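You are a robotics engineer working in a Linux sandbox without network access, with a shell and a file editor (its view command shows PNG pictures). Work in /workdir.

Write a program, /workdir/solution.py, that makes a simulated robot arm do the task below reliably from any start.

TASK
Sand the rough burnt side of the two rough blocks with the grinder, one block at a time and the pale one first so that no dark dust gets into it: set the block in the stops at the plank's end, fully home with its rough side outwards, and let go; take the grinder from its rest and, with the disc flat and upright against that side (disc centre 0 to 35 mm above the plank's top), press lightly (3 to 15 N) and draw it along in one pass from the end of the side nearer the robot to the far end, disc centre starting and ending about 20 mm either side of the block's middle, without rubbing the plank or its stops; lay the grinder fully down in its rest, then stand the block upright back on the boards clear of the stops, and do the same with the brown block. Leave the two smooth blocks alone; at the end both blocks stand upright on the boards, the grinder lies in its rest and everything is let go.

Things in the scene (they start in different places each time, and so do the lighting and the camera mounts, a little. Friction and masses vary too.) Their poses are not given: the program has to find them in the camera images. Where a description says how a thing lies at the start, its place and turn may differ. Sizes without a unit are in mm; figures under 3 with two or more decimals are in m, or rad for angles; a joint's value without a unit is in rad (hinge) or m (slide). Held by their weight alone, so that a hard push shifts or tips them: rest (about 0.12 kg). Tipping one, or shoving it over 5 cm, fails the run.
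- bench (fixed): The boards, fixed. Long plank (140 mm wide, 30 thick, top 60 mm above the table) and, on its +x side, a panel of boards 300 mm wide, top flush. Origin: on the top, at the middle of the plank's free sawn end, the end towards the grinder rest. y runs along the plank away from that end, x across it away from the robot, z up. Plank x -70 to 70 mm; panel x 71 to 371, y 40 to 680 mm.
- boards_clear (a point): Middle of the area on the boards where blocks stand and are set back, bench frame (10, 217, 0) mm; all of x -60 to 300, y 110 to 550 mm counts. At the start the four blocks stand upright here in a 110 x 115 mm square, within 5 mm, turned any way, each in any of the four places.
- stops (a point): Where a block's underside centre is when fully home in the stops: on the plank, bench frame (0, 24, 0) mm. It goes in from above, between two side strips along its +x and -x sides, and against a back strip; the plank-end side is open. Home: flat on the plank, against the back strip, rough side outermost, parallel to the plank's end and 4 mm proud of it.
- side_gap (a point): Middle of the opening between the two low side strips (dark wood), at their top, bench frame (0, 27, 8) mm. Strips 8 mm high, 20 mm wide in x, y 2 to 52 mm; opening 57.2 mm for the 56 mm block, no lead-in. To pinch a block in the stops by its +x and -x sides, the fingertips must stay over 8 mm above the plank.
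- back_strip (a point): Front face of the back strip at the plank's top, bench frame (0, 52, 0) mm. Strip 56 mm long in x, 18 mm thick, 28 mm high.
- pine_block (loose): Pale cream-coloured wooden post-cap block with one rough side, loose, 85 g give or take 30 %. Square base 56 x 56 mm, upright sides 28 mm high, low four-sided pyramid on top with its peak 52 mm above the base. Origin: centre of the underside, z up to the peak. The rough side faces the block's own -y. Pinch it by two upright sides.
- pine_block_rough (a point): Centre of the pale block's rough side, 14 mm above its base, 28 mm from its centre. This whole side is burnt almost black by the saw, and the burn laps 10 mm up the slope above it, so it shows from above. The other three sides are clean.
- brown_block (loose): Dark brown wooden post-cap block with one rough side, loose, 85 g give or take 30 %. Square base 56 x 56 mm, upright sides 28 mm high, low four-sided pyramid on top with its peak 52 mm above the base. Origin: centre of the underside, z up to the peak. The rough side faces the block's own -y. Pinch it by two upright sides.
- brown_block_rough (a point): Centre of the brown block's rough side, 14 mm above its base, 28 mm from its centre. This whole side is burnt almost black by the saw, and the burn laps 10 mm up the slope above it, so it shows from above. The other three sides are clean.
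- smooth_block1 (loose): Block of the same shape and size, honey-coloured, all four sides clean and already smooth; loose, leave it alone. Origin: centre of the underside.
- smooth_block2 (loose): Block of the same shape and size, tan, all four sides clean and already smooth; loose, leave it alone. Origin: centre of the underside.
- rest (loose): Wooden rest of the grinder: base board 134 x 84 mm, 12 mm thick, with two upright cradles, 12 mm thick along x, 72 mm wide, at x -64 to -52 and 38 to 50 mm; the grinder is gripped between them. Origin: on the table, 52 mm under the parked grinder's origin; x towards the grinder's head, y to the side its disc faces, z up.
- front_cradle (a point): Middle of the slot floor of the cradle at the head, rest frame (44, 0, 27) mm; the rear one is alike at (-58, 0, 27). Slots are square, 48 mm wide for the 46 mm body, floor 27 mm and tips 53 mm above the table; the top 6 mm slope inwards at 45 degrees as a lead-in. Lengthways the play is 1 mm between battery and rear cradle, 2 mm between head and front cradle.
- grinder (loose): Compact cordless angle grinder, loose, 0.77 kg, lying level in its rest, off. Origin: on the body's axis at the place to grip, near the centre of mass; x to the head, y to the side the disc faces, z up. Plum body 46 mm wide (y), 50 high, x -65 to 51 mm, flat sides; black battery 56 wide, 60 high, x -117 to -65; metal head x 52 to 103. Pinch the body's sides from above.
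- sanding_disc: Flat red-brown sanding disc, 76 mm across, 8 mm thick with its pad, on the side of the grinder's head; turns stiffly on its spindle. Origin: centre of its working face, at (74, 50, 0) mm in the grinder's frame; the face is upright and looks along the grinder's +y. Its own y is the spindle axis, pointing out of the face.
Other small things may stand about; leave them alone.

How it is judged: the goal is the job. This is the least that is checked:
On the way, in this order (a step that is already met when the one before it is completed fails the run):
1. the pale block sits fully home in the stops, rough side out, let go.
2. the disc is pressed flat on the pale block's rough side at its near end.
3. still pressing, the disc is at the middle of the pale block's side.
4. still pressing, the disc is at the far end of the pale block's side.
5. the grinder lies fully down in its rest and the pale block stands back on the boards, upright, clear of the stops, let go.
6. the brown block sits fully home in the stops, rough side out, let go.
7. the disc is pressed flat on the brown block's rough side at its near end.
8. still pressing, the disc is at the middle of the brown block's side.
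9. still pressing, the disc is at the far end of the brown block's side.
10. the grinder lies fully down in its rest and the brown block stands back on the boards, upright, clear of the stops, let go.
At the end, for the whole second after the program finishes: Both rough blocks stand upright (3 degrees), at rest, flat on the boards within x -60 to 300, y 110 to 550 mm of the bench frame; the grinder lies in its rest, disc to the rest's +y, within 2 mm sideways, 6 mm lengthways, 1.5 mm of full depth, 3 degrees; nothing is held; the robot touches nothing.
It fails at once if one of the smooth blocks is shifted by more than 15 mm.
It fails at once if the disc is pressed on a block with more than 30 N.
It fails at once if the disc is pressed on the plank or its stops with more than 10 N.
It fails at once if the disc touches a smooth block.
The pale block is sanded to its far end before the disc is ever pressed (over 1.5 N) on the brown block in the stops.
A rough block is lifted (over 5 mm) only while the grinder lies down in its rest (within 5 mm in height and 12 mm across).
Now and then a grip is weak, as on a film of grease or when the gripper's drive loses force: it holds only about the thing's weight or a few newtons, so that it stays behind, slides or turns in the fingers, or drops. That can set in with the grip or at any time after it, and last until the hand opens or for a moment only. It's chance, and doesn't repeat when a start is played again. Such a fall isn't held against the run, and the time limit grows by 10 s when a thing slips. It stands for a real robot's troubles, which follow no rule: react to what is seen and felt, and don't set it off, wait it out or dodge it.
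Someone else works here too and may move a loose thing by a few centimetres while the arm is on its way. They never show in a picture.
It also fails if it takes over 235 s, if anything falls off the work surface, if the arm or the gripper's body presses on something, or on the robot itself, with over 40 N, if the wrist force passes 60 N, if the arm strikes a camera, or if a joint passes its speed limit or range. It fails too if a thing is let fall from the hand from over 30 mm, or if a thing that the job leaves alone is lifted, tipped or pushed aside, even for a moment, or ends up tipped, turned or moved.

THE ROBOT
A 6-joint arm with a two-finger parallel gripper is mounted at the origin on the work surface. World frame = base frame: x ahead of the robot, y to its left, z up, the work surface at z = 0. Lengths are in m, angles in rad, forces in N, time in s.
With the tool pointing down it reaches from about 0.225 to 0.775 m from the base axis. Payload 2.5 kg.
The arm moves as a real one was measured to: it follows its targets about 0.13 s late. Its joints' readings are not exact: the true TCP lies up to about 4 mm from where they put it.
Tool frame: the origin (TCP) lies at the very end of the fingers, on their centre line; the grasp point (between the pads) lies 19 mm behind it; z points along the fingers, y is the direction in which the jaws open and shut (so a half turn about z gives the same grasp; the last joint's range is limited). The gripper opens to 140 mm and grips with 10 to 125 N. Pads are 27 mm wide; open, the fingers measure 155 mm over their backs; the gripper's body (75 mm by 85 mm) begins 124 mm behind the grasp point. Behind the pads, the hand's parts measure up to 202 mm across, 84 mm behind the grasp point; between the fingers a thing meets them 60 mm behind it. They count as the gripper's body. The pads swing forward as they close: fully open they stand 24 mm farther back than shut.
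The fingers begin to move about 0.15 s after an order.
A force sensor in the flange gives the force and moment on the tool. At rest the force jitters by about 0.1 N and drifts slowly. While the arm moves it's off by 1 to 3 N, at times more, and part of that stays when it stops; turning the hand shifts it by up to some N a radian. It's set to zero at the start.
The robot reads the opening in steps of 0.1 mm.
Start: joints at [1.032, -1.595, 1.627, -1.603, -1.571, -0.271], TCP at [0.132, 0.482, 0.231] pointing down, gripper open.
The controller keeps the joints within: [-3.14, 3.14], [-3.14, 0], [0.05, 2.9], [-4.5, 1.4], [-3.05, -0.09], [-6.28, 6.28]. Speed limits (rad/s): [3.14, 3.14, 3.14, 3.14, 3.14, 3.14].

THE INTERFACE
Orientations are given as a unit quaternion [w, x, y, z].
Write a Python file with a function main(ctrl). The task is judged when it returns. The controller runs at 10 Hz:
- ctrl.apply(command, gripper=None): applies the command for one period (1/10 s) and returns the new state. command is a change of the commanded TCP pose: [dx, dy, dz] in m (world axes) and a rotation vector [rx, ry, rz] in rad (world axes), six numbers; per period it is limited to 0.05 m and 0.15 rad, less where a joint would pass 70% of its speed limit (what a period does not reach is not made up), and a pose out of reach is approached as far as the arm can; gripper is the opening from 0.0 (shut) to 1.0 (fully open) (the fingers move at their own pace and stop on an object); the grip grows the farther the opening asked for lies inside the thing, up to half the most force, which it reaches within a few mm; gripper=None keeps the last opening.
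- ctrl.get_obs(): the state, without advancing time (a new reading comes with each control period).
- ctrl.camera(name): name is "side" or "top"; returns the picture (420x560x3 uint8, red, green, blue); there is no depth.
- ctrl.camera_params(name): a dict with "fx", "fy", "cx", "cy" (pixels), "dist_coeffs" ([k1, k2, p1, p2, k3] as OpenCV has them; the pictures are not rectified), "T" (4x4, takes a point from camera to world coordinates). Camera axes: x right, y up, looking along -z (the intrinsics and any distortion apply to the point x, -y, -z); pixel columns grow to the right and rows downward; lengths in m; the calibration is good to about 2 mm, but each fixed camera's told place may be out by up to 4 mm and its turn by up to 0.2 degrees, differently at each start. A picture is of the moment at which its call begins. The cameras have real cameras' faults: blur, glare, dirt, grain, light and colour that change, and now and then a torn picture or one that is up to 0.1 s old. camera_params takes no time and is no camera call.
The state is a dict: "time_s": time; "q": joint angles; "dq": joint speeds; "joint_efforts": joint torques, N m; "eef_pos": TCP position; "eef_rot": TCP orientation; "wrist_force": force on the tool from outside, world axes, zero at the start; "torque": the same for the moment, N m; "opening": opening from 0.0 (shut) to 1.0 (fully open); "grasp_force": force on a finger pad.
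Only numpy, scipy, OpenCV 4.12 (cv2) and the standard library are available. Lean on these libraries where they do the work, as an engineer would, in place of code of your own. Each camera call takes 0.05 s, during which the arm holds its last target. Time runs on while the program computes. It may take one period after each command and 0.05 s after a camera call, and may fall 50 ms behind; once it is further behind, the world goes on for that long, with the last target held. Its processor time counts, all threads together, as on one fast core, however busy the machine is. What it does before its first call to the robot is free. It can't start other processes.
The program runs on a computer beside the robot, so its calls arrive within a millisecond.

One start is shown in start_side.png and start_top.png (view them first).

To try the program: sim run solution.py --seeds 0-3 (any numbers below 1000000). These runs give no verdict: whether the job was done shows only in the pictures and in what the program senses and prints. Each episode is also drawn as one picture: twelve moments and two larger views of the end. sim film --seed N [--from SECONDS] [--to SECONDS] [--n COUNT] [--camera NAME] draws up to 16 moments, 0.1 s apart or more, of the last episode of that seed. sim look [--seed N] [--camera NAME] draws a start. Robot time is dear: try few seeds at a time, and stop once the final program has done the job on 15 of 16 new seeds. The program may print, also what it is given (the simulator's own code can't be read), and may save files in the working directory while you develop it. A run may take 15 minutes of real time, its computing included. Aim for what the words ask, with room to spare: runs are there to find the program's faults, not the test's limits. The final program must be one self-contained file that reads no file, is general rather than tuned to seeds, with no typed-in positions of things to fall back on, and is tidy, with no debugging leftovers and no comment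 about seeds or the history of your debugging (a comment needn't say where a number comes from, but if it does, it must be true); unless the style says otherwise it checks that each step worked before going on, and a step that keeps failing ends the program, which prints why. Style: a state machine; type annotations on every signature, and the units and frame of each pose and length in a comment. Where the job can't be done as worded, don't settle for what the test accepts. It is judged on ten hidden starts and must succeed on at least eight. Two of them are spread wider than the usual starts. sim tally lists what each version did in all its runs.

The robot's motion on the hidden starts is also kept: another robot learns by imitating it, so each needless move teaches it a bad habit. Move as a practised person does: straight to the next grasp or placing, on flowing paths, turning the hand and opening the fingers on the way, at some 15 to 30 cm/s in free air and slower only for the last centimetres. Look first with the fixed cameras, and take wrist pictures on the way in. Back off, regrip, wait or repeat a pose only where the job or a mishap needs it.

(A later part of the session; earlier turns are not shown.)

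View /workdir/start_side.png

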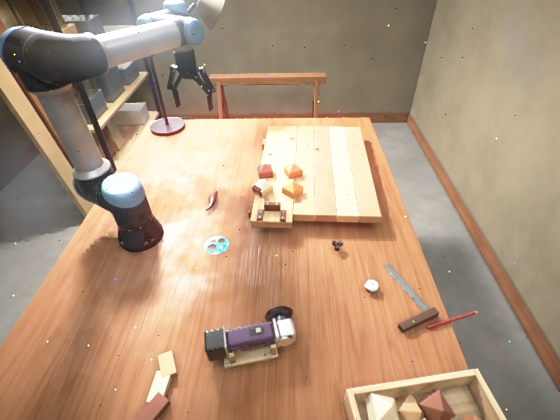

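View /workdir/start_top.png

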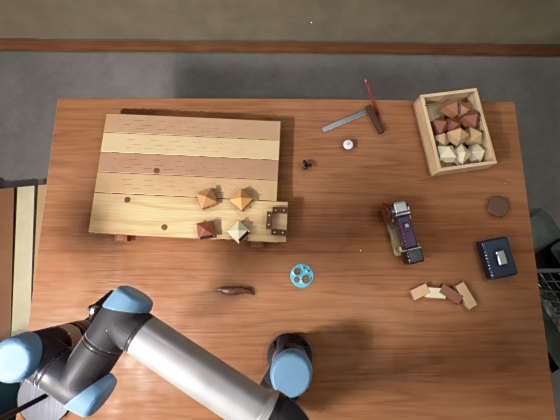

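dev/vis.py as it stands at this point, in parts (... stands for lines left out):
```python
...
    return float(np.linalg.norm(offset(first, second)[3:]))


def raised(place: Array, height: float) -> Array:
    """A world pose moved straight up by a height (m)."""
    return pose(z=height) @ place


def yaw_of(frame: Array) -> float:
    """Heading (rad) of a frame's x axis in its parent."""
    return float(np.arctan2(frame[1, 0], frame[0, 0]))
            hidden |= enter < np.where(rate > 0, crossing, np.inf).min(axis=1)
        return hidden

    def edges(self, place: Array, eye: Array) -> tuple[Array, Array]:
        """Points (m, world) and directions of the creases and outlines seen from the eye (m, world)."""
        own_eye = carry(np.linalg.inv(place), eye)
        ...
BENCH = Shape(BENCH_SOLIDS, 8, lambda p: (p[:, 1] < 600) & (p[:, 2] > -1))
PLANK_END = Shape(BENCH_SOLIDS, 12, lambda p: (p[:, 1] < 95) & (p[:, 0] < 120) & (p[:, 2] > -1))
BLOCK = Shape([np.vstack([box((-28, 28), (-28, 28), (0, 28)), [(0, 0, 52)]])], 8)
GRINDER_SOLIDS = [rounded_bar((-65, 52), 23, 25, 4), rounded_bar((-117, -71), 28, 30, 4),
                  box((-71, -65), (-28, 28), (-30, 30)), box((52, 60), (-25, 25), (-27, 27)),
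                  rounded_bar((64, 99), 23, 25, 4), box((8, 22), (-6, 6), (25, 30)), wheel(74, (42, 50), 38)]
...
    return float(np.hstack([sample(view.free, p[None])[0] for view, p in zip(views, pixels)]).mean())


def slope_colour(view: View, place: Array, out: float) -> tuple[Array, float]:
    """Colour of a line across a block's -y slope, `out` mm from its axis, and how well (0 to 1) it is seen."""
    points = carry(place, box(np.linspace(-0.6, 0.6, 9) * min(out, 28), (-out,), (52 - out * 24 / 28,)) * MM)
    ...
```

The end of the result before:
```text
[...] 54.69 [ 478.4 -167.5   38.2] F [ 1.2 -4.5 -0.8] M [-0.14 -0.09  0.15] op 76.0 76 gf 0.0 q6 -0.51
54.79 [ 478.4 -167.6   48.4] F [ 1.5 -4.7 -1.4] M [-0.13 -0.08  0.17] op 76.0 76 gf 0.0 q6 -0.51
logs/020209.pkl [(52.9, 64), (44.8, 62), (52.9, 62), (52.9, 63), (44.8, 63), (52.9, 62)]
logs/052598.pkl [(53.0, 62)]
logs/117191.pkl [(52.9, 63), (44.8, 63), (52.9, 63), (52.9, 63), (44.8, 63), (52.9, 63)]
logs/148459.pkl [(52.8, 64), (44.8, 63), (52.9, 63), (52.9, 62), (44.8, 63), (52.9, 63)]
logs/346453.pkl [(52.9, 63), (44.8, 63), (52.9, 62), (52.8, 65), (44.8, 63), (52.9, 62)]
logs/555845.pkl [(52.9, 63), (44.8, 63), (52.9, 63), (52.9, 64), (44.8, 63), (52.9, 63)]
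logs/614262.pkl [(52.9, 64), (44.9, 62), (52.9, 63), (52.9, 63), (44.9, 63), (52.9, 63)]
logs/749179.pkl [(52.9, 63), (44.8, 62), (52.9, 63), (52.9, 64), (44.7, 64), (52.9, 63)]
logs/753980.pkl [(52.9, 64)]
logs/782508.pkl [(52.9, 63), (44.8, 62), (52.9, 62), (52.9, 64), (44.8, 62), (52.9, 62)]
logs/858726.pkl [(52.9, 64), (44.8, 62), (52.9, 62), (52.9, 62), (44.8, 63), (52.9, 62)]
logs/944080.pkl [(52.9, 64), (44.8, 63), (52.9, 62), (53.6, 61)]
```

```bash
cd /workdir; python3 dev/ev.py 944080 34.4 35.8; echo; python3 dev/ev.py 749179 44.2 52.3 | awk 'NR<16 || NR>64'; python3 - <<'E'
import pickle,glob,numpy as np
for f in sorted(glob.glob('logs/*.pkl')):
    L=pickle.load(open(f,'rb'))['obs']
    print(f,[(round(o['time_s'],1),round(o['grasp_force'])) for i,(o,c,g) in enumerate(L) if i>5 and all(x[2]<.35 for x in L[i-4:i+1]) and o['grasp_force']<55])
E
```

```text
34.46 [453.6 248.1 110.6] F [ 3.1 -4.5  0.6] M [-0.26 -0.25 -0.21] op 80.0 80 gf 0.0 q6 1.6
34.56 [453.6 248.1 100.8] F [ 3.5 -3.9 -0.2] M [-0.27 -0.19 -0.21] op 80.0 80 gf 0.0 q6 1.6
34.66 [453.6 248.1  91.9] F [ 2.7 -3.9  0.6] M [-0.23 -0.19 -0.18] op 80.0 80 gf 0.0 q6 1.6
34.76 [453.5 248.1  84.2] F [ 3.3 -4.6  0.5] M [-0.22 -0.21 -0.19] op 80.0 80 gf 0.0 q6 1.6
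34.86 [453.4 248.1  78.6] F [ 2.5 -4.1 -0.1] M [-0.24 -0.18 -0.2 ] op 80.0 80 gf 0.0 q6 1.6
34.96 [453.5 248.1  75.3] F [ 2.8 -3.9  0.2] M [-0.23 -0.19 -0.19] op 80.0 80 gf 0.0 q6 1.6
35.06 [453.5 248.1  73.6] F [ 2.1 -3.5  0.3] M [-0.21 -0.17 -0.15] op 80.0 80 gf 0.0 q6 1.6
35.16 [453.5 248.   73.1] F [ 2.7 -4.   0.3] M [-0.23 -0.19 -0.17] op 80.0 44 gf 0.0 q6 1.6
35.26 [453.5 248.1  73. ] F [ 2.9 -4.2  0.4] M [-0.24 -0.18 -0.2 ] op 70.1 44 gf 0.0 q6 1.6
35.36 [454.  248.2  73.6] F [ 1.9 -4.5  6.7] M [-0.24  0.22 -0.2 ] op 53.7 44 gf 61.1 q6 1.6
35.46 [454.  248.2  73.6] F [ 2.  -4.4  8.3] M [-0.27  0.12 -0.2 ] op 53.7 44 gf 61.2 q6 1.6
35.56 [453.8 248.1  73.8] F [ 2.2 -5.  -0.6] M [-0.28 -0.15 -0.2 ] op 53.6 44 gf 60.9 q6 1.6
35.66 [453.4 248.   76.1] F [ 2.2 -4.4 -1.7] M [-0.26 -0.16 -0.19] op 53.6 44 gf 60.9 q6 1.6
35.76 [453.4 248.1  81.8] F [ 1.7 -3.7 -2.4] M [-0.28 -0.08 -0.16] op 53.6 44 gf 60.9 q6 1.6

44.29 [ 478.9 -167.7   30.1] F [ 1.5 -3.4 -0.3] M [-0.1  -0.06  0.12] op 76.0 34 gf 0.0 q6 -0.51
44.39 [ 478.9 -167.7   30. ] F [ 1.5 -3.4 -0.1] M [-0.11 -0.07  0.11] op 66.1 34 gf 0.0 q6 -0.51
44.49 [ 479.1 -167.8   30.3] F [ 5.3 -6.  -1.3] M [-1.08 -1.21 -0.41] op 44.8 34 gf 62.0 q6 -0.51
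44.59 [ 479.1 -167.8   30.2] F [ 1.3 -3.7  4.1] M [-0.06 -0.    0.2 ] op 44.8 34 gf 63.4 q6 -0.51
44.74 [ 478.9 -167.6   30.3] F [ 2.1 -3.9 -5.7] M [-0.21 -0.25  0.12] op 44.8 34 gf 62.2 q6 -0.51
44.84 [ 478.3 -167.3   31.8] F [ 1.4 -3.5 -8.2] M [-0.11 -0.02  0.12] op 44.8 34 gf 62.2 q6 -0.51
44.94 [ 478.3 -167.3   36.4] F [ 1.  -4.6 -8.1] M [-0.15  0.1   0.13] op 44.7 34 gf 63.6 q6 -0.51
45.04 [ 478.3 -167.3   43.5] F [ 1.4 -3.9 -8.5] M [-0.12 -0.    0.13] op 44.7 34 gf 63.6 q6 -0.51
45.14 [ 478.4 -167.3   52.9] F [ 2.1 -3.  -7.5] M [-0.12 -0.04  0.14] op 44.7 34 gf 63.6 q6 -0.51
45.24 [ 478.3 -166.7   62.9] F [ 2.3 -5.1 -6.8] M [-0.32 -0.09  0.12] op 44.7 34 gf 63.6 q6 -0.51
45.34 [ 476.4 -162.    71.1] F [ 1.4 -4.7 -6.8] M [-0.4  -0.13  0.14] op 44.7 34 gf 63.6 q6 -0.5
45.44 [ 472.5 -151.8   77.1] F [ 3.4 -5.  -8.5] M [-0.42 -0.14  0.15] op 44.7 34 gf 63.6 q6 -0.5
45.54 [ 466.4 -135.9   80.4] F [ 1.2 -5.4 -6.4] M [-0.41 -0.13  0.15] op 44.7 34 gf 63.6 q6 -0.49
45.64 [ 458.5 -115.6   81.3] F [ 2.1 -2.2 -6.7] M [-0.02  0.02  0.13] op 44.7 34 gf 63.6 q6 -0.48
45.74 [451.5 -96.9  80.6] F [ 0.6 -2.  -6.7] M [0.07 0.05 0.14] op 44.7 34 gf 63.6 q6 -0.47
50.79 [482.  -54.8  62.7] F [ -0.4 -11.9  -7.1] M [-2.79  0.64 -0.22] op 44.7 34 gf 63.7 q6 -0.37
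50.89 [482.2 -54.8  62.8] F [ -0.5 -11.6  -7.2] M [-2.78  0.66 -0.22] op 44.7 34 gf 63.7 q6 -0.37
51.14 [482.2 -54.9  62.9] F [  0.3 -10.3  -8.7] M [-2.46  0.45 -0.18] op 44.7 34 gf 63.6 q6 -0.37
51.24 [482.3 -55.3  64.1] F [ 1.8 -4.4 -9.1] M [-0.48 -0.02  0.05] op 44.7 34 gf 63.6 q6 -0.37
51.34 [482.3 -56.8  66.9] F [ 2.  -2.6 -8.3] M [-0.03 -0.04  0.12] op 44.7 34 gf 63.6 q6 -0.38
51.44 [482.2 -60.6  70.9] F [ 1.  -1.8 -7.1] M [ 0.11 -0.01  0.1 ] op 44.7 34 gf 63.6 q6 -0.38
51.54 [482.1 -69.   75.5] F [ 1.7 -0.9 -9.2] M [ 0.13 -0.05  0.11] op 44.7 34 gf 63.6 q6 -0.4
51.64 [481.8 -82.3  78.9] F [ 1.4 -2.3 -7.4] M [ 0.11 -0.02  0.11] op 44.7 34 gf 63.6 q6 -0.41
51.74 [ 481.2 -100.8   80.8] F [ 3.  -3.1 -5.9] M [ 0.11 -0.03  0.11] op 44.7 34 gf 63.6 q6 -0.44
51.84 [ 480.5 -123.    81.3] F [ 2.4 -3.7 -6.1] M [-0.29 -0.03  0.12] op 44.7 34 gf 63.6 q6 -0.46
51.94 [ 479.5 -142.5   80. ] F [ 2.1 -2.6 -5.5] M [-0.38 -0.    0.13] op 44.7 34 gf 63.6 q6 -0.48
52.04 [ 478.8 -156.4   77.2] F [ 0.2 -4.1 -6.1] M [-0.44  0.05  0.11] op 44.7 34 gf 63.6 q6 -0.5
52.14 [ 478.4 -164.4   73.9] F [ 3.1 -4.9 -7.2] M [-0.41 -0.02  0.15] op 44.7 34 gf 63.6 q6 -0.5
52.24 [ 478.2 -166.8   70.5] F [ 1.7 -3.5 -7.2] M [-0.19  0.    0.13] op 44.7 34 gf 63.6 q6 -0.51
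logs/020209.pkl []
logs/052598.pkl []
logs/117191.pkl []
logs/148459.pkl []
logs/346453.pkl []
logs/555845.pkl []
logs/614262.pkl []
logs/749179.pkl []
logs/753980.pkl [(6.4, 28), (6.5, 7)]
logs/782508.pkl []
logs/858726.pkl []
logs/944080.pkl []
```

```bash
cd /workdir; python3 - <<'E'
import pickle,glob,numpy as np
for f in sorted(glob.glob('logs/*.pkl')):
    L=pickle.load(open(f,'rb'))['obs']; r=[];on=False;mz=[]
    for i,(o,c,g) in enumerate(L):
        if o['grasp_force']>40 and not on:
            on=True; seg=[]; z0=o['eef_pos'][2];up=False
            for k,_,_ in L[i+2:]:
                z=k['eef_pos'][2]-z0
                if z>.045: up=True
                if up and z<.035: break
                if z>.001: seg.append(k['grasp_force'])
            r.append(round(float(np.ptp(seg)),1)); s=i
        if o['grasp_force']<1 and on:
            on=False; mz.append(round(float(L[i-2][0]['torque'][2]-L[max(s,i-35)][0]['torque'][2]),2))
    print(f,r,mz)
E
grep follow dev/out.txt | awk '{print $3}' | sort -n | head -12 | xargs; grep -B1 -A0 "in hand" dev/out.txt >/dev/null; grep -A2 " pass " dev/out.txt | grep follow
```

```text
logs/020209.pkl [0.0, 0.1, 0.0, 0.1, 0.1, 0.0] [0.06, 0.48, -0.02, 0.08, 0.47, 0.01]
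logs/052598.pkl [0.0] []
logs/117191.pkl [0.0, 0.1, 0.0, 0.1, 0.1, 0.0] [0.08, -0.0, 0.01, -0.05, -0.02, -0.0]
logs/148459.pkl [0.1, 0.1, 0.0, 0.0, 0.0, 0.0] [0.01, -0.01, -0.03, 0.06, 0.02, 0.02]
logs/346453.pkl [0.1, 0.1, 0.0, 0.0, 0.1, 0.0] [0.01, -0.01, 0.02, 0.08, -0.0, 0.04]
logs/555845.pkl [0.1, 0.1, 0.0, 0.1, 0.1, 0.0] [-0.01, 0.0, 0.01, 0.05, -0.07, 0.02]
logs/614262.pkl [0.1, 0.2, 0.0, 0.0, 0.2, 0.0] [0.03, 0.03, -0.04, 0.11, -0.04, -0.0]
logs/749179.pkl [0.1, 0.1, 0.0, 0.0, 1.4, 0.0] [0.0, 0.46, 0.03, 0.08, 0.35, 0.01]
logs/753980.pkl [62.5] []
logs/782508.pkl [0.1, 0.1, 0.0, 0.2, 0.1, 0.0] [0.13, -0.02, 0.0, 0.12, -0.04, 0.01]
logs/858726.pkl [0.1, 0.1, 0.0, 0.0, 0.1, 0.0] [-0.0, 0.21, 0.01, 0.02, 0.2, 0.02]
logs/944080.pkl [0.0, 0.1, 0.0, 0.0] [0.08, -0.07, 0.01]
0.24 0.24 0.25 0.25 0.3 0.32 0.33 0.34 0.34 0.34 0.36 0.37
      21.2 follow 0.4 0.41 0.97 [-0.3, 0.9, 0.0, 0.0, 0.0, -0.8] 
      50.6 follow 0.4 0.41 0.97 [-0.2, 1.1, 0.0, 0.0, 0.0, -0.7] 
      21.0 follow 0.54 0.55 1.0 [-0.2, 1.8, 0.0, 0.0, 0.0, -0.2] 
      21.1 follow 0.25 0.27 0.6 [0.2, 0.7, 0.0, 0.0, 0.0, 1.2] 
      50.9 follow 0.25 0.26 0.61 [-0.3, 0.9, 0.0, 0.0, 0.0, 0.8] 
      20.8 follow 0.52 0.53 1.0 [-0.8, 1.1, 0.0, 0.0, 0.0, 0.7] 
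      51.8 follow 0.51 0.53 1.0 [-0.9, 1.3, 0.0, 0.0, 0.0, 0.8] 
      22.3 follow 0.52 0.53 0.99 [0.2, 0.4, 0.0, 0.0, 0.0, -0.2] 
      51.7 follow 0.53 0.54 0.99 [0.4, 0.4, 0.0, 0.0, 0.0, -0.0] 
      21.9 follow 0.24 0.25 0.51 [-0.6, 0.3, 0.0, 0.0, 0.0, -0.3] 
      50.2 follow 0.24 0.25 0.51 [-0.6, 0.4, 0.0, 0.0, 0.0, -0.3] 
      24.8 follow 0.5 0.51 1.0 [-0.4, 4.9, 0.0, 0.0, 0.0, 1.1] 
      54.5 follow 0.48 0.49 1.0 [-0.4, 5.3, 0.0, 0.0, 0.0, 1.2]
```

```bash
cd /workdir; python3 - <<'E'
s=open('dev/vis.py').read()
s=s.replace('''    def edges(self''','''    def gap(self, place: Array, points: Array) -> float:
        """Least distance (m) from points (m, world) to the solids at a world pose; negative inside."""
        own = carry(np.linalg.inv(place), points)
        return min(float((own @ planes[:, :3].T + planes[:, 3]).max(axis=1).min()) for planes in self.planes)

    def set_on(self, place: Array, height: float) -> Array:
        """A world pose moved up or down until the lowest corner is at a height (m, world)."""
        return raised(place, height - carry(place, self.corners)[:, 2].min())

    def edges(self''')
s=s.replace('''def raised(''','''def tilt(place: Array) -> float:
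    """Angle (rad) of a world pose's z axis from straight up."""
    return float(np.arccos(np.clip(place[2, 2], -1, 1)))


def raised(''')
s=s.replace('''def yaw_of(''','''def moved_to(place: Array, point: Array) -> Array:
    """A world pose with its origin moved over a point (m, world), at the height it had."""
    return pose(*(point[:2] - place[:2, 3])) @ place


def yaw_of(''')
s=s.replace("GRINDER_SOLIDS = [","# The rest is modelled in the frame of the grinder that lies in it.\nGRINDER_SOLIDS = [")
s=s.replace('''def slope_colour''','''def support(views: Sequence[View], shape: Shape, place: Array) -> float:
    """Best score within 2 mm of a world pose."""
    return float(score(views, shape, place, box((-2, 0, 2), (-2, 0, 2), (0,)) * MM).max())


def slope_colour''')
open('dev/vis.py','w').write(s)

s=open('dev/body.py').read()
s=s[:s.index('# ------------------------------------------------------------------ the job')]
s=s.replace("TURN_SPEED = 1.3","TURN_SPEED = 1.4")
s=s.replace('''POINT_DOWN = turn''','''FIRM = 35.0  # N on a pad; a sound grip gives well over this
POINT_DOWN = turn''')
s=s.replace('''at which the present grip closed
''','''at which the present grip closed
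        self.pad_forces: list[float] = []  # N, since the present grip closed
''')
s=s.replace('''    def mean(self''','''    @property
    def weak(self) -> bool:
        """Whether the pads press too little to hold anything safely."""
        return self.obs["grasp_force"] < FIRM

    def wavered(self) -> bool:
        """Whether the pad force has changed since the thing left the ground, as it does when the thing slides."""
        return self.weak or np.ptp(self.pad_forces[2:] or [0]) > 0.7

    def mean(self''')
s=s.replace('''        if self.held_width is not None and self.opening < self.held_width - 5 * MM:''','''        self.pad_forces.append(self.obs["grasp_force"])
        if self.held_width is not None and self.opening < self.held_width - 7 * MM:''')
s=s.replace('''        self.lead = self.coordinates(self.tcp)
        self.trail.extend([self.lead] * len(self.trail))
''','''        self.aim(self.tcp)
''').replace('''    def halt(self)''','''    def aim(self, tcp: Array) -> None:
        """Make a TCP pose (world) the next period's target, without smoothing."""
        self.lead = self.coordinates(tcp)
        self.trail.extend([self.lead] * len(self.trail))

    def halt(self)''')
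s=s.replace("self.lead] * len(self.trail)\n        for self","self.lead] * (len(self.trail) - 1)\n        for self").replace("max(22.0, before)","max(28.0, before)")
a=s.index('    def grip('); b=s.index('    def release(')
s=s[:a]+'''    def grip(self, width: float, give: float) -> None:
        """Close firmly on a thing of a width (m) that lets the pads close `give` (m) further when it sits square."""
        for attempt in range(3):
            if attempt:
                self.release(width + 20 * MM)
            self.jaws = width - 14 * MM
            for _ in range(8):
                before = self.opening
                self.tick()
                if before < width + 5 * MM and abs(self.opening - before) < 0.5 * MM:
                    break
            if self.opening < width - 7 * MM:
                raise Mishap("the fingers closed on nothing")
            if not self.weak and self.opening < width - give + 0.4 * MM:
                break
            dbg('regrip', round(self.opening / MM, 1), self.obs["grasp_force"])
        if self.weak or self.opening > width + 3 * MM:
            raise Mishap(f"no sound grip: {self.opening / MM:.0f} mm, {self.obs['grasp_force']:.0f} N")
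        self.held_width, self.pad_forces = self.opening, []

'''+s[b:]
s=s.replace('''                                 box((-22, 22), (0, side * (gap + 40)), (-115,)), box((-35, 35), (0, side * 60), (-170,))])''','''                                 box((-22, 22), (0, side * (gap + 40)), (-115,)),
                                 box((-35, 35), (0, side * 60), (-170,))])''')
s+='''# ------------------------------------------------------------------ the job

BLOCK_WIDTH, BLOCK_GIVE, BLOCK_JAWS = 56 * MM, 3.1 * MM, 80 * MM  # m: width, pads' give, opening around it
GRINDER_WIDTH, GRINDER_GIVE, GRINDER_JAWS = 46 * MM, 1.2 * MM, 76 * MM  # m, likewise
DISC = pose(74 * MM, 50 * MM)  # centre of the working face, grinder frame
HOME = pose(y=24 * MM)  # a seated block, bench frame
LOOKOUT = np.array([0.22, 0.27, 0.22])  # m, world: with the TCP here the arm hides nothing from the cameras
HOVER_Z = BOARDS_Z + 90 * MM  # m, world: TCP of the empty hand on its way
BLOCK_CARRY_Z = BOARDS_Z + 66 * MM  # m, world: lowest point of a carried block, above the other blocks' peaks
GRINDER_CARRY_Z = 66 * MM  # m, world: lowest point of the carried grinder, above the cradles
FAR_STRIP_X = 28.6 * MM  # m, bench frame: inner face of the side strip away from the robot
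STRIP_HEIGHT = 8 * MM  # m above the plank
TIP = 8 * DEG  # rad: a block goes in tipped this much, so that one lower edge finds the far strip
FACE_Y = -4 * MM  # m, bench frame: the seated block's rough side
DISC_HEIGHT = 25 * MM  # m above the plank: the grinder then clears the cradles even where its rest stands close
HALF_PASS = 20 * MM  # m, either side of the block's middle
PASS_SPEED = 0.018  # m/s
PRESS = 8.0  # N
STIFFNESS = 7000.0  # N/m, of the arm sideways
MAX_MISHAPS = 5  # per state and block


class State(Enum):
    SURVEY = auto()
    PICK_BLOCK = auto()
    SEAT_BLOCK = auto()
    PICK_GRINDER = auto()
    SAND = auto()
    PARK_GRINDER = auto()
    STAND_BLOCK = auto()
    CHECK_END = auto()
    RECOVER = auto()
    LOOK_AGAIN = auto()
    DONE = auto()


@dataclass(eq=False)
class Block:
    name: str
    place: Array  # world pose; -y is the rough side
    side_is_clear: bool = True  # whether the pictures left no doubt about the rough side
    sanded: bool = False


class Job:
    """The state machine. Each state's method does one step, checks it and returns the next state."""

    def __init__(self, ctrl: Any) -> None:
        self.ctrl = ctrl
        self.cameras = {name: Camera(ctrl.camera_params(name)) for name in ("top", "side")}
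        self.arm = Arm(ctrl)
        self.first_views: list[View] = []
        self.bench = self.grinder = self.rest = np.eye(4)  # world poses; the rest's is that of a grinder lying in it
        self.blocks: list[Block] = []  # the pale one, the brown one, then the smooth ones
        self.block = Block("", np.eye(4))  # the one being worked on
        self.held = BLOCK  # what the hand holds or last held
        self.in_hand = np.eye(4)  # its pose, tool frame
        self.doubt = 7 * MM  # m, how far cameras and arm may disagree about the stops; less once they have been felt
        self.unsure = False  # something went wrong, so the known poses need a fresh look
        self.just_looked = False  # the known poses come from such a look

    def run(self) -> None:
        """Step through the states until the job is done or one step keeps failing."""
        steps = {State.SURVEY: self.survey, State.PICK_BLOCK: self.pick_block, State.SEAT_BLOCK: self.seat_block,
                 State.PICK_GRINDER: self.pick_grinder, State.SAND: self.sand, State.PARK_GRINDER: self.park_grinder,
                 State.STAND_BLOCK: self.stand_block, State.CHECK_END: self.check_end, State.RECOVER: self.recover,
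                 State.LOOK_AGAIN: self.look_again}
        state, mishaps = State.SURVEY, []
        while state is not State.DONE:
            dbg(state.name)
            try:
                following = steps[state]()
            except Mishap as mishap:
                print(f"{self.arm.obs['time_s']:.1f} s, {state.name}: {mishap}")
                mishaps.append((state, self.block))
                if mishaps.count(mishaps[-1]) == MAX_MISHAPS:
                    print(f"Giving up: {state.name} failed {MAX_MISHAPS} times.")
                    return
                following = State.SURVEY if state is State.SURVEY else State.RECOVER
            self.just_looked = state is State.LOOK_AGAIN
            state = following
        print(f"Both blocks sanded and stood back after {self.arm.obs['time_s']:.1f} s.")

    def plan(self) -> State:
        """The step that the scene calls for when the hand is empty."""
        if self.unsure:
            return State.LOOK_AGAIN
        if not self.is_parked():
            return State.PICK_GRINDER
        for block in self.blocks[:2]:
            if not (block.sanded and self.is_stood(block.place)):
                self.block = block
                return State.PICK_GRINDER if self.is_home(block.place) and not block.sanded else State.PICK_BLOCK
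        return State.CHECK_END

    def is_home(self, place: Array) -> bool:
        """Whether a block at this world pose sits in the stops, rough side out."""
        return apart(place, self.bench @ HOME) < 0.1 * MM and skew(place, self.bench) < DEG

    def is_stood(self, place: Array) -> bool:
        """Whether a block at this world pose stands upright in the clear area of the boards."""
        x, y, z = carry(np.linalg.inv(self.bench), place[:3, 3]) / MM
        return -52 < x < 292 and 118 < y < 542 and abs(z) < 4 and tilt(place) < 3 * DEG

    def is_parked(self) -> bool:
        """Whether the grinder lies down in its rest."""
        return apart(self.grinder, self.rest) < MM and skew(self.grinder, self.rest) < DEG

    def others(self, block: Block) -> list[Array]:
        """World poses of all blocks but one."""
        return [other.place for other in self.blocks if other is not block]

    # -------------------------------------------------------------- looking

    def look(self, names: Sequence[str] = ("top", "side"), frames: int = 1) -> list[View]:
        """Fresh views; several frames are averaged against grain."""
        pictures = [[self.ctrl.camera(name) for name in names] for _ in range(frames)]
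        return [View(self.cameras[name], picture, self.arm.free_mask(self.cameras[name]))
                for name, picture in zip(names, np.mean(pictures, axis=0, dtype=np.float32))]

    def follow(self, views: Sequence[View], shape: Shape, place: Array, others: Sequence[Array] = ()) -> Array:
        """A standing thing's world pose: the known one itself, unless the pictures clearly show that it has moved."""
        here = support(views, shape, place)
        for merit, fit in search(views, shape, [spun(place, np.arange(-32, 33, 8))], 68 * MM, 4):
            if all(apart(fit, other) > 45 * MM for other in others):
                moved = apart(fit, place) > 8 * MM or skew(fit, place) > 12 * DEG
                clear = merit > max(0.2, 0.35 * in_sight(views, shape, fit), 1.3 * here)
                dbg('follow', round(here, 2), round(merit, 2), round(in_sight(views, shape, place), 2), off(place, fit), 'MOVED' * int(moved and clear))
                return fit if moved and clear else place
        return place

    def confirm(self, views: Sequence[View], shape: Shape, place: Array, name: str) -> None:
        """Raise a mishap if a thing that should show at a world pose does not."""
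        visible = in_sight(views, shape, place)
        if visible > 0.5 and support(views, shape, place) < 0.24 * visible and not self.just_looked:
            raise Mishap(f"the {name} is not where it was")

    def track(self, shape: Shape, place: Array, name: str, others: Sequence[Array] = ()) -> Array:
        """World pose of the thing that the hand is nearing; if someone has moved it, stop and measure it afresh."""
        views = self.look(("side",))
        if tilt(place) < DEG and self.follow(views, shape, place, others) is not place:
            self.arm.move([], stop=True)
            views = self.look(frames=2)
            place = self.follow(views, shape, place, others)
        self.confirm(views, shape, place, name)
        return place

    def see_rough_side(self, views: Sequence[View], block: Block, place: Array) -> None:
        """Set a block's world pose to the one of a pose's four look-alikes whose -y side is burnt."""
        options = sides(place)
        burns = [burn(views, option) for option in options]
        block.place = options[int(np.argmax(burns))]
        block.side_is_clear = np.diff(np.sort(burns))[-1] > 0.18
        dbg('burn', block.name, np.round(burns, 2))

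    def see_grinder_in_hand(self, views: Sequence[View]) -> bool:
        """Update the grinder's pose in the hand; True if it has slid or turned between the pads."""
        expected = self.arm.tcp @ self.in_hand
        give = freedom((20, 0, 20), (0, 0.3, 0), expected)
        fit = refine(views, GRINDER, expected, give)
        guesses = [expected @ turn((0, pitch * DEG, 0)) for pitch in range(-54, 55, 6)]
        merit, best = search(views, GRINDER, [guesses], 36 * MM, 2, give, expected[:3, [0, 2]].T)[0]
        dbg('in hand', score(views, GRINDER, fit).round(2), off(expected, fit), round(merit, 2), off(expected, best))
        if merit > score(views, GRINDER, fit)[0] + 0.04:
            fit = best
        along, _, up = np.abs(carry(np.linalg.inv(expected), fit[:3, 3]))
        slipped = merit > 0.25 and (along > 2.5 * MM or up > 6 * MM or skew(fit, expected) > 3 * DEG)
        if slipped:
            self.in_hand = np.linalg.inv(self.arm.tcp) @ fit
        return slipped

    def find_block(self, views: Sequence[View], block: Block) -> Array:
        """World pose of a block near where it was last known, standing, tilted or toppled, on boards or table."""
        last = pose(*block.place[:2, 3], yaw=yaw_of(block.place))
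        postures = spun(last, np.arange(0, 90, 11.25))
        for angle in (12, 27, 90, 139.4):  # degrees: on a side strip, on the back strip, on a side, on a slope
            postures += spun(last @ turn((angle * DEG, 0, 0)), np.arange(0, 360, 12))
        to_middle = pose(z=20 * MM)
        groups = []
        for x, y in itertools.product((-0.06, 0.06), repeat=2):
            spot = last[:3, 3] + [x, y, 0]
            for height in (BOARDS_Z, 0.0):
                guesses = [moved_to(BLOCK.set_on(p, height) @ to_middle, spot) @ np.linalg.inv(to_middle)
                           for p in postures]
                groups += [guesses[:8], guesses[8:]]
        best, best_merit = block.place, 0.0
        for merit, fit in [found for i, give in enumerate((LEVEL, LOOSE))
                           for found in search(views, BLOCK, groups[i::2], 60 * MM, 12, give)]:
            middle = fit @ to_middle
            sunk = BENCH.gap(self.bench, carry(fit, np.vstack([BLOCK.corners, to_middle[:3, 3]]))) < -5 * MM
            if sunk or any(apart(middle, other @ to_middle) < 42 * MM for other in self.others(block)):
                continue
            if apart(fit, self.first_places[block]) > 15 * MM:  # edges that were there before are not the block's
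                merit -= 0.5 * max(0.0, score(self.first_views, BLOCK, fit)[0] - 0.1)
            merit += 0.03 * (tilt(fit) < 0.01 * DEG)
            if merit > best_merit:
                best, best_merit = fit, merit
        dbg('found block', round(best_merit, 2), off(self.bench, best), round(tilt(best) / DEG))
        if best_merit < 0.25:
            raise Mishap(f"the {block.name} block is not to be seen")
        return best

    def find_grinder(self, views: Sequence[View]) -> Array:
        """World pose of the grinder near where it was last known, in its rest, on top of it or on the table."""
        last = pose(*self.grinder[:2, 3], yaw=yaw_of(self.grinder))
        headings = spun(last, np.arange(-40, 41, 8))
        groups = [[GRINDER.set_on(heading @ turn((roll * DEG, pitch * DEG, 0)), height) for heading in headings]
                  for roll, pitch, height in ((0, 0, 14 * MM), (0, 0, 35 * MM), (10, 0, 0), (35, 0, 0), (-30, 0, 5 * MM),
                                              (0, 18, 5 * MM), (0, -18, 5 * MM), (90, 0, 0), (-90, 0, 0))]
        fits = [search(views, GRINDER, [group], 100 * MM, 1, LOOSE)[0][1] for group in groups]
        best = max((refine(views, GRINDER, fit, LOOSE) for fit in fits), key=lambda fit: score(views, GRINDER, fit)[0])
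        dbg('found grinder', score(views, GRINDER, best).round(2), off(self.rest, best))
        if score(views, GRINDER, best)[0] < 0.28:
            raise Mishap("the grinder is not to be seen")
        return best

    def shift_scene(self, shift: Array) -> None:
        """Move the cameras and all that they have seen by a shift (m, world) that a touch has revealed."""
        move = pose(*shift)
        self.bench, self.grinder, self.rest = move @ self.bench, move @ self.grinder, move @ self.rest
        for thing in [*self.cameras.values(), *self.blocks]:
            thing.place = move @ thing.place

    # -------------------------------------------------------------- handling

    def hand_for(self, place: Array) -> Array:
        """TCP pose (world) that puts the held thing at a world pose."""
        return place @ np.linalg.inv(self.in_hand)

    def carried(self, tcp: Array) -> Array:
        """A TCP pose (world) moved straight up or down to where the held thing is at its carrying height."""
        height = BLOCK_CARRY_Z if self.held is BLOCK else GRINDER_CARRY_Z
        return self.hand_for(self.held.set_on(tcp @ self.in_hand, height))

    def room(self, tcp: Array, jaws: float, obstacles: Sequence[tuple[Shape, Array]]) -> float:
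        """Least gap (m) between the pads, at a TCP pose (world) and an opening (m), and shapes or the table."""
        sideways = [side * (jaws / 2 / MM + depth) for side in (-1, 1) for depth in (0, 9)]
        pads = carry(tcp, box(np.linspace(-13.5, 13.5, 5), sideways, np.linspace(-3, -75, 7)) * MM)
        return min([pads[:, 2].min()] + [shape.gap(place, pads) for shape, place in obstacles])

    def block_grasp(self) -> tuple[Array, float]:
        """TCP pose (world) and opening (m) for the block: by its +x and -x sides unless something is in the way."""
        obstacles = [(BENCH, self.bench), (PARKED, self.rest)] + [(BLOCK, p) for p in self.others(self.block)]
        options = []
        for side in sides(self.block.place)[:2]:
            tcp = side @ pose(z=13 * MM) @ pose(yaw=np.pi / 2) @ POINT_DOWN
            if abs(tcp[2, 1]) > 0.6:
                continue
            if tilt(side) > 40 * DEG:  # toppled: lean the hand only part of the way, so that it can right the block
                lean = np.arctan2(tcp[2, 0], -tcp[2, 2])
                tcp = raised(side @ pose(z=15 * MM), 0) @ pose(yaw=np.pi / 2) @ POINT_DOWN
                tcp = tcp @ turn((0, -(lean - np.sign(lean) * 38 * DEG), 0))
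            options += [(tcp, jaws) for jaws in (BLOCK_JAWS, BLOCK_WIDTH + 12 * MM)]
        if not options:
            raise Mishap("the block lies so that it cannot be pinched")
        return max(options, key=lambda option: min(self.room(*option, obstacles), 3 * MM))

    def grinder_grasp(self) -> tuple[Array, float]:
        """TCP pose (world) and opening (m) for the grinder: as deep on its body as there is room for."""
        if tilt(self.grinder) > 55 * DEG:
            raise Mishap("the grinder lies on its side")
        obstacles = [(BENCH, self.bench), (REST, self.rest)]
        options = [(self.grinder @ pose(x * MM, 0, -depth * MM) @ POINT_DOWN, jaws)
                   for x in (0, -15, 15) for jaws in (GRINDER_JAWS, GRINDER_WIDTH + 18 * MM) for depth in (22, 14, 6, 0)]
        return max(options, key=lambda option: min(self.room(*option, obstacles), 7 * MM))

    def reach(self, grasp: Callable[[], tuple[Array, float]], check: Callable[[], None]) -> None:
        """Bring the open hand to a grasp, with a last look on the way in that may still change that grasp."""
        arm = self.arm
        if arm.lead[2] < HOVER_Z - 50 * MM:
            arm.move([(raised(arm.sent, HOVER_Z - arm.lead[2]), FAST)])
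        planned, arm.jaws = grasp()
        for attempt in range(3):
            tcp = min((planned, planned @ pose(yaw=np.pi)), key=arm.effort)
            close_by = tcp @ pose(z=-62 * MM)
            over = raised(close_by, 0.0 if attempt else max(0.0, HOVER_Z - close_by[2, 3]))
            arm.move([(over, FAST), (close_by, LIFT)], stop=attempt > 0)
            check()
            before, (planned, arm.jaws) = planned, grasp()
            if np.allclose(before, planned):
                break
        else:
            raise Mishap("it keeps moving")
        pushed = arm.lift_gauge()
        speeds = (0.03, 0.02) if self.just_looked or attempt else (0.13, NEAR)
        if arm.move([(tcp @ pose(z=-9 * MM), speeds[0]), (tcp, speeds[1])], lambda: pushed() > 7, stop=True):
            raise Mishap("a finger landed on something")

    def take(self, shape: Shape, place: Array, width: float, give: float) -> None:
        """Grip a thing at a world pose; the jaws centre it, and its width and the pads' give are in m."""
        self.arm.grip(width, give)
        self.held = shape
        self.in_hand = np.linalg.inv(raised(self.arm.sent, self.arm.tcp[2, 3] - self.arm.sent[2, 3])) @ place

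    def free_spot(self, near: Array) -> Array:
        """Point (m, world) on the boards' clear area near another, with room all round for block and fingers."""
        spots = carry(self.bench, box(np.arange(-20, 261, 10), np.arange(150, 511, 10), (0,)) * MM)
        room = np.min([np.linalg.norm(spots - other[:3, 3], axis=1) for other in self.others(self.block)], axis=0)
        leaning = -self.in_hand[2, 2] < np.cos(20 * DEG)
        merit = 20 * np.minimum(room, 150 * MM if leaning else 105 * MM) - np.linalg.norm(spots - near, axis=1)
        return spots[merit.argmax()]

    # -------------------------------------------------------------- states

    def survey(self) -> State:
        """Find the bench, the grinder and the four blocks, searching the table ahead of the arm."""
        views = self.first_views = self.look(frames=2)
        tiles = [(x, y) for x in np.arange(0.32, 0.72, 0.12) for y in np.arange(-0.48, 0.3, 0.12)]
        groups = [spun(pose(x, y, BOARDS_Z), np.arange(-20, 21, 8)) for x, y in tiles if y > -0.3]
        merit, bench = search(views, PLANK_END, groups, 60 * MM, 6)[0]
        if merit < 0.33:
            raise Mishap("the stops are not to be seen")
        bench = refine(views, BENCH, refine(views, BENCH, bench))
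        # The cameras' told places differ by a few mm: make them agree on the bench.
        fits = [refine([view], BENCH, bench) for view in views]
        self.bench = nudged(fits[0], offset(*fits) / 2)
        for view, fit in zip(views, fits):
            view.camera.place = pose(*offset(fit, self.bench)[:3]) @ view.camera.place

        groups = [spun(pose(x, y, PARKED_Z), np.arange(-35, 36, 7)) for x, y in tiles if y < bench[1, 3]]
        merit, self.rest = search(views, PARKED, groups, 60 * MM, 4)[0]
        if merit < 0.3:
            raise Mishap("the grinder is not to be seen")
        self.grinder = self.rest

        groups = [spun(self.bench @ pose(x, y), np.arange(0, 90, 11.25))
                  for x in np.arange(-0.02, 0.33, 0.11) for y in np.arange(0.13, 0.55, 0.11)]
        places: list[Array] = []
        for merit, place in search(views, BLOCK, groups, 56 * MM, 10):
            if merit > 0.25 and len(places) < 4 and all(apart(place, other) > 50 * MM for other in places):
                places.append(place)
        if len(places) < 4:
            raise Mishap(f"only {len(places)} blocks are to be seen")
        tints = np.array([tint(views, place) for place in places])
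        pale, brown = int(np.argmax(tints @ [-1, 1, 1])), int(np.argmax(tints @ [1, -2, 0]))
        if pale == brown:
            raise Mishap("the blocks' colours cannot be told apart")
        self.blocks = [Block("pale", places[pale]), Block("brown", places[brown])]
        for block in self.blocks:
            self.see_rough_side(views, block, block.place)
        self.blocks += [Block("smooth", places[i]) for i in range(4) if i not in (pale, brown)]
        self.first_places = {block: block.place for block in self.blocks}
        return self.plan()

    def pick_block(self) -> State:
        """Pinch the block; one that is not held fit for the stops is first stood on a free spot."""
        block = self.block

        def check() -> None:
            block.place = self.track(BLOCK, block.place, f"{block.name} block", self.others(block))

        self.reach(self.block_grasp, check)
        self.take(BLOCK, block.place, BLOCK_WIDTH, BLOCK_GIVE)
        square = tilt(block.place) < DEG and abs(block.place[2, 3] - BOARDS_Z) < MM
        if block.sanded or not square or abs(self.in_hand[1, 0]) < 0.9:
            self.unsure = not square
            return State.STAND_BLOCK
        return State.SEAT_BLOCK

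    def seat_block(self) -> State:
        """Tip the block into the stops, feel the far strip, level it, push it against the back strip, let go."""
        arm = self.arm
        across, along = self.bench[:3, 0], self.bench[:3, 1]
        # The cameras' error enters twice: in where the stops are and in where the block sits between the pads.
        short = 7 * MM + 5 * MM * np.linalg.norm(along - self.block.place[:3, 1])  # m, to the back strip at first
        edge_z = 5 * MM  # m above the plank: the lower edge while it feels for the strip

        def tipped(gap: float, height: float) -> Array:
            """TCP pose (world) with the block's lower edge a gap (m) from the far strip and a height (m) up."""
            edge = self.bench @ pose(FAR_STRIP_X - gap, HOME[1, 3] - short, height)
            return self.hand_for(edge @ turn((0, TIP, 0)) @ pose(x=-BLOCK_WIDTH / 2))

        def level(y: float, height: float) -> Array:
            """TCP pose (world) with the block level between the strips, y and height (m) from home."""
            return self.hand_for(self.bench @ HOME @ pose(0.2 * MM, y, height))

        start = tipped(self.doubt, edge_z)
        arm.move([(self.carried(arm.sent), LIFT), (self.carried(start), FAST), (raised(start, 24 * MM), LIFT)])
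        if arm.wavered():
            raise Mishap("the block slipped between the pads")
        arm.move([(raised(start, 8 * MM), 0.08)])
        landed = arm.lift_gauge()
        if arm.move([(start, 0.02)], lambda: landed() > 6) or arm.wavered():
            raise Mishap("the block slipped or landed on the stops")
        pushed, zero = arm.side_gauge(across), arm.mean("torque")[2]
        if not arm.move([(tipped(-12 * MM, edge_z), CREEP)], lambda: pushed() > 1.2 or landed() > 5, stop=True):
            raise Mishap("the side strip was not felt")
        if landed() > 3.5 + 0.5 * pushed():
            raise Mishap("the block landed on the stops")
        overhang = (STRIP_HEIGHT - edge_z) * np.tan(TIP)  # m, of the side over its lower edge, at the strip's top
        found = offset(tipped(overhang, edge_z), arm.tcp)[:3] @ across
        dbg('strip', round(found / MM, 1), round(pushed(), 1), round(landed(), 1))
        self.shift_scene(found * across)

        if arm.move([(level(1.5 * MM - short, 1.5 * MM), 0.015)], lambda: landed() > 9):
            raise Mishap("the block jammed between the strips")
        pushed = arm.side_gauge(along)
        if not arm.move([(level(24 * MM, 1.2 * MM), 0.014)], lambda: pushed() > 2.5 or landed() > 9, stop=True):
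            raise Mishap("the back strip was not felt")
        home = offset(level(0, 0), arm.tcp)[:3] @ along + 0.25 * MM
        dbg('back', round(home / MM, 1), round(short / MM, 1), round(pushed(), 1))
        if not arm.move([(level(home, -3 * MM), 0.006)], lambda: landed() > 4, stop=True):
            raise Mishap("the plank was not felt")
        dbg('plank', off(level(home, 0), arm.tcp), round(pushed(), 1), round(arm.obs["torque"][2] - zero, 2))
        wedged = abs(arm.obs["torque"][2] - zero) > 0.22
        if wedged or arm.weak or abs(arm.tcp[2, 3] - level(0, 0)[2, 3]) > 1.5 * MM:
            raise Mishap("the block is not flat and square in the stops")
        arm.release(BLOCK_JAWS)
        self.block.place = self.bench @ HOME
        self.unsure = not self.block.side_is_clear  # it now faces the side camera, which can settle the matter
        return self.plan()

    def pick_grinder(self) -> State:
        """Pinch the grinder's body, lift it and see that it comes along."""
        arm, parked = self.arm, self.is_parked()

        def check() -> None:
            if parked:
                self.grinder = self.rest = self.track(PARKED, self.grinder, "grinder")

        self.reach(self.grinder_grasp, check)
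        self.take(GRINDER, self.grinder, GRINDER_WIDTH, GRINDER_GIVE)
        gripped = arm.sent
        slipped = arm.move([(self.carried(gripped), 0.11)], arm.wavered if parked else None)
        if parked and not slipped:
            views, risen = self.look(("side",)), arm.tcp[2, 3] - gripped[2, 3]
            left, lifted = (score(views, GRINDER, self.grinder, box((0,), (-2 * MM, 0, 2 * MM), heights)).max()
                            for heights in ((0,), risen - np.arange(0, 13, 3) * MM))
            dbg('lift', round(risen / MM), round(left, 2), round(lifted, 2))
            slipped = left > lifted + 0.1
        if slipped:
            arm.halt()
            landed = arm.lift_gauge()
            arm.move([(gripped, 0.015)], lambda: landed() > 9, stop=True)
            arm.release(GRINDER_JAWS)
            raise Mishap("the grinder slid between the pads as it was lifted")
        self.unsure = not parked
        return State.SAND if parked else State.PARK_GRINDER

    def sand(self) -> State:
        """Carry the grinder to the block, press the disc on its near end and draw it to the far end."""
        arm, along = self.arm, self.bench[:3, 1]

        def disc_at(x: float, depth: float) -> Array:
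            """TCP pose (world) with the disc x (m) along the block's side and a depth (m) past its face."""
            return self.hand_for(self.bench @ pose(x, FACE_Y + depth, DISC_HEIGHT) @ np.linalg.inv(DISC))

        short = self.doubt + 3 * MM
        arm.move([(self.carried(disc_at(-HALF_PASS, -short - 12 * MM)), FAST)])
        if arm.wavered():
            raise Mishap("the grinder slipped between the pads")
        arm.move([(disc_at(-HALF_PASS, -short), 0.07)], stop=True)
        if self.see_grinder_in_hand(self.look(("side",))) or arm.weak:
            raise Mishap("the grinder slipped between the pads")
        pressed = arm.side_gauge(along)
        if not arm.move([(disc_at(-HALF_PASS, self.doubt + 5 * MM), CREEP)], lambda: pressed() > 1.5, stop=True):
            raise Mishap("the disc did not meet the block")
        face = offset(disc_at(-HALF_PASS, 0), arm.tcp)[:3] @ along
        dbg('face', round(face / MM, 1), round(pressed(), 1))

        depth, forces = face + PRESS / STIFFNESS, []
        arm.aim(disc_at(-HALF_PASS, depth))
        stroke = np.linspace(-HALF_PASS, HALF_PASS, round(2 * HALF_PASS / PASS_SPEED / PERIOD) + 1)
        for x in np.pad(stroke, (4, 5), mode="edge"):
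            arm.lead = arm.coordinates(disc_at(x, depth))
            arm.tick()
            forces.append(pressed())
            if len(forces) > 2:
                depth += 0.15 * (PRESS - forces[-1]) / STIFFNESS
            if arm.weak or abs(depth - face) > 4 * MM or forces[-1] > 18:
                raise Mishap("the disc does not bear on the block as it should")
        dbg('pass', np.round(forces, 1).tolist(), round((depth - face) / MM, 1))
        views = self.look()
        if self.see_grinder_in_hand(views[1:]) or not 3.5 < min(forces[2:]) <= max(forces[2:]) < 14.5:
            raise Mishap("the pass was uneven")
        self.block.sanded = True
        self.bench, self.doubt = pose(*(face * along)) @ self.bench, 2.5 * MM
        self.block.place = self.bench @ HOME
        self.rest = self.follow(views, REST, self.rest)
        for block in self.blocks:
            if block is not self.block:
                block.place = self.follow(views, BLOCK, block.place, self.others(block))
        return State.PARK_GRINDER

    def park_grinder(self) -> State:
        """Carry the grinder back and lower it into the cradles until they take its weight."""
        arm = self.arm
        trim = np.array([-0.4 * MM, 0.0])  # m, rest frame: starts in the middle of the lengthways play

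        def over_rest(height: float) -> Array:
            """TCP pose (world) with the grinder a height (m) above its place in the rest."""
            return self.hand_for(self.rest @ pose(*trim, height))

        at_block = apart(arm.sent @ self.in_hand @ DISC, self.bench) < 60 * MM
        away = pose(*(-14 * MM * at_block * self.bench[:3, 1])) @ self.carried(arm.sent)
        arm.pad_forces = []
        arm.move([(away, 0.09)])
        arm.pad_forces = []
        arm.move([(self.carried(over_rest(0)), FAST)])
        self.unsure |= arm.wavered()
        arm.move([] if self.unsure else [(over_rest(39 * MM), 0.07)], stop=True)
        views = self.look(("side",), 1 + self.unsure)
        self.unsure |= self.see_grinder_in_hand(views)
        if self.unsure:
            merit, seen = search(views, REST, [spun(self.rest, np.arange(-24, 25, 6))], 60 * MM, 3)[0]
            dbg('rest', round(merit, 2), off(self.rest, seen))
            if merit > 0.25 and (apart(seen, self.rest) > 6 * MM or skew(seen, self.rest) > 3 * DEG):
                self.rest = seen
            arm.move([(self.carried(over_rest(0)), NEAR), (over_rest(39 * MM), NEAR)], stop=True)
        for _ in range(6):
            zero_force, zero_moment, landed = arm.mean("wrist_force"), arm.mean("torque"), arm.lift_gauge()
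            speeds = (0.014, 0.014) if self.unsure else (0.022, 0.032)
            if not arm.move([(over_rest(22 * MM), speeds[0]), (over_rest(9 * MM), speeds[1]),
                             (over_rest(-14 * MM), 0.012)], lambda: landed() > 8, stop=True):
                raise Mishap("the cradles were not felt")
            height = arm.tcp[2, 3] - over_rest(0)[2, 3]
            dbg('parked', off(over_rest(0), arm.tcp), round(landed(), 1))
            if height < 9 * MM:
                self.unsure |= abs(height) > 3 * MM
                arm.release(GRINDER_JAWS)
                self.grinder = self.rest
                return self.plan()
            # Caught on a cradle: the force and moment tell where, and so which way to shift.
            self.unsure = True
            arm.move([(raised(arm.tcp, -0.6 * MM), CREEP)] + [], stop=True)
            for _ in range(3):
                arm.tick()
            force = (arm.mean("wrist_force") - zero_force) @ self.rest[:3, :3]
            moment = (arm.mean("torque") - zero_moment) @ self.rest[:3, :3]
            lever = carry(arm.tcp, np.array([0, 0, -SENSOR_LEVER])) - (arm.tcp @ self.in_hand)[:3, 3] + [0, 0, 25 * MM]
            moment += np.cross(lever @ self.rest[:3, :3], force)
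            touch = np.array([-moment[1], moment[0]]) / max(force[2], 3.0)  # m, rest frame
            dbg('caught', round(height / MM, 1), force.round(1), (touch / MM).round())
            trim += [2 * MM * np.sign(touch[0]) * (abs(touch[0]) > 25 * MM),
                     -2 * MM * np.sign(touch[1]) * (abs(touch[1]) > 12 * MM)]
            arm.move([(raised(arm.sent, 5 * MM), NEAR), (over_rest(height + 4 * MM), 0.02)], stop=True)
        raise Mishap("the grinder keeps catching on the cradles")

    def stand_block(self) -> State:
        """Stand the held block on a free part of the boards."""
        arm = self.arm
        spot = self.free_spot(arm.sent[:3, 3])
        lean = np.arctan2(self.in_hand[0, 2], -self.in_hand[2, 2])  # rad about the jaws' axis, to make it upright
        headings = [arm.lead[5]] if abs(lean) < 20 * DEG else np.arctan2(spot[1], spot[0]) + np.array([-1, 1]) * np.pi / 2
        hand = min((pose(yaw=heading) @ POINT_DOWN @ turn((0, np.clip(lean, -52 * DEG, 52 * DEG), 0))
                    for heading in headings), key=arm.effort)
        place = BLOCK.set_on(moved_to(hand @ self.in_hand, spot), BOARDS_Z)
        down = self.hand_for(place)
        arm.move([(self.carried(arm.sent), 0.12), (self.carried(down), FAST), (raised(down, 24 * MM), LIFT)])
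        self.unsure |= arm.wavered()
        arm.move([] if self.unsure else [(raised(down, 7 * MM), 0.08)])
        self.unsure |= arm.wavered()
        landed = arm.lift_gauge()
        if not arm.move([(raised(down, 1.2 * MM), 0.013 if self.unsure else 0.02), (raised(down, -12 * MM), 0.006)],
                        lambda: landed() > 4.5, stop=True):
            raise Mishap("the boards were not felt")
        dbg('stood', off(down, arm.tcp), round(landed(), 1))
        self.unsure |= apart(arm.tcp, down) > 2 * MM
        arm.release(BLOCK_JAWS)
        self.block.place = place
        return self.plan()

    def check_end(self) -> State:
        """Lift the hand clear and see that the blocks and the grinder are where they were left."""
        if not self.just_looked:
            self.arm.move([(raised(self.arm.sent, 110 * MM), 0.2)], stop=True)
            views = self.look()
            self.confirm(views, PARKED, self.rest, "grinder")
            for block in self.blocks[:2]:
                self.confirm(views, BLOCK, block.place, f"{block.name} block")
        return State.DONE

    def recover(self) -> State:
        """Come to a stop; put down whatever is still held, or else open the hand for a fresh look."""
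        arm, self.unsure = self.arm, True
        if arm.held_width is None:
            arm.move([], stop=True)
            arm.release(max(arm.opening, BLOCK_WIDTH + 12 * MM))
            return State.LOOK_AGAIN
        if self.held is BLOCK:
            return State.STAND_BLOCK
        if self.arm.weak:
            return State.PARK_GRINDER
        arm.move([], stop=True)
        self.see_grinder_in_hand(self.look(("side",)))
        return State.PARK_GRINDER

    def look_again(self) -> State:
        """Take the arm out of the cameras' way and find the grinder and the rough blocks afresh."""
        arm = self.arm
        clear = arm.sent @ pose(z=-50 * MM) if arm.lead[2] < HOVER_Z - 20 * MM else arm.sent
        arm.move([(clear, LIFT), (raised(clear, max(0.0, HOVER_Z + 20 * MM - clear[2, 3])), FAST),
                  (pose(*LOOKOUT, arm.lead[5]) @ POINT_DOWN, FAST)], stop=True)
        views = self.look(frames=2)

        self.grinder = self.find_grinder(views)
        if tilt(self.grinder) < 5 * DEG and abs(self.grinder[2, 3] - PARKED_Z) < 6 * MM:  # only its rest holds it so
            level = pose(*self.grinder[:2, 3], PARKED_Z, yaw_of(self.grinder))
            self.grinder = self.rest = refine(views, PARKED, level)
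        else:
            self.rest = self.follow(views, REST, self.rest)

        for block in self.blocks:
            if block is not self.block:
                block.place = self.follow(views, BLOCK, block.place, self.others(block))
        block = self.block
        seated, known = self.is_home(block.place), block.place
        place = self.find_block(views, block)
        if seated and apart(place, known) < 7 * MM and tilt(place) < 8 * DEG:
            place = known
        if not block.sanded:
            self.see_rough_side(views, block, place)
            if not block.side_is_clear and tilt(place) < 20 * DEG and apart(place, known) < 20 * MM:
                block.place = min(sides(place), key=lambda side: skew(side, known))
        else:
            block.place = place
        self.unsure = False
        return self.plan()


def main(ctrl: Any) -> None:
    """Sand the pale block, then the brown one."""
    Job(ctrl).run()
'''
s=s.replace('''                following = State.SURVEY if state is State.SURVEY else State.RECOVER
''','''                following = State.SURVEY if state is State.SURVEY else State.RECOVER
                if state in (State.SEAT_BLOCK, State.STAND_BLOCK):
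                    self.block.place = self.arm.tcp @ self.in_hand
                elif state in (State.SAND, State.PARK_GRINDER):
                    self.grinder = self.arm.tcp @ self.in_hand
''')
s=s.replace("        self.first_views: list[View] = []\n","        self.first_views: list[View] = []\n        self.first_places: dict[Block, Array] = {}  # world poses in those views\n")
s=s.replace("raised(side @ pose(z=15 * MM), 0)","side @ pose(z=15 * MM)").replace("CREEP)] + [], stop","CREEP)], stop")
open('dev/body.py','w').write(s)
E
sh dev/go.sh 1,5,11,6 > dev/out.txt; grep -v -E "follow.*\] $|printed|in hand" dev/out.txt | cut -c1-220
```

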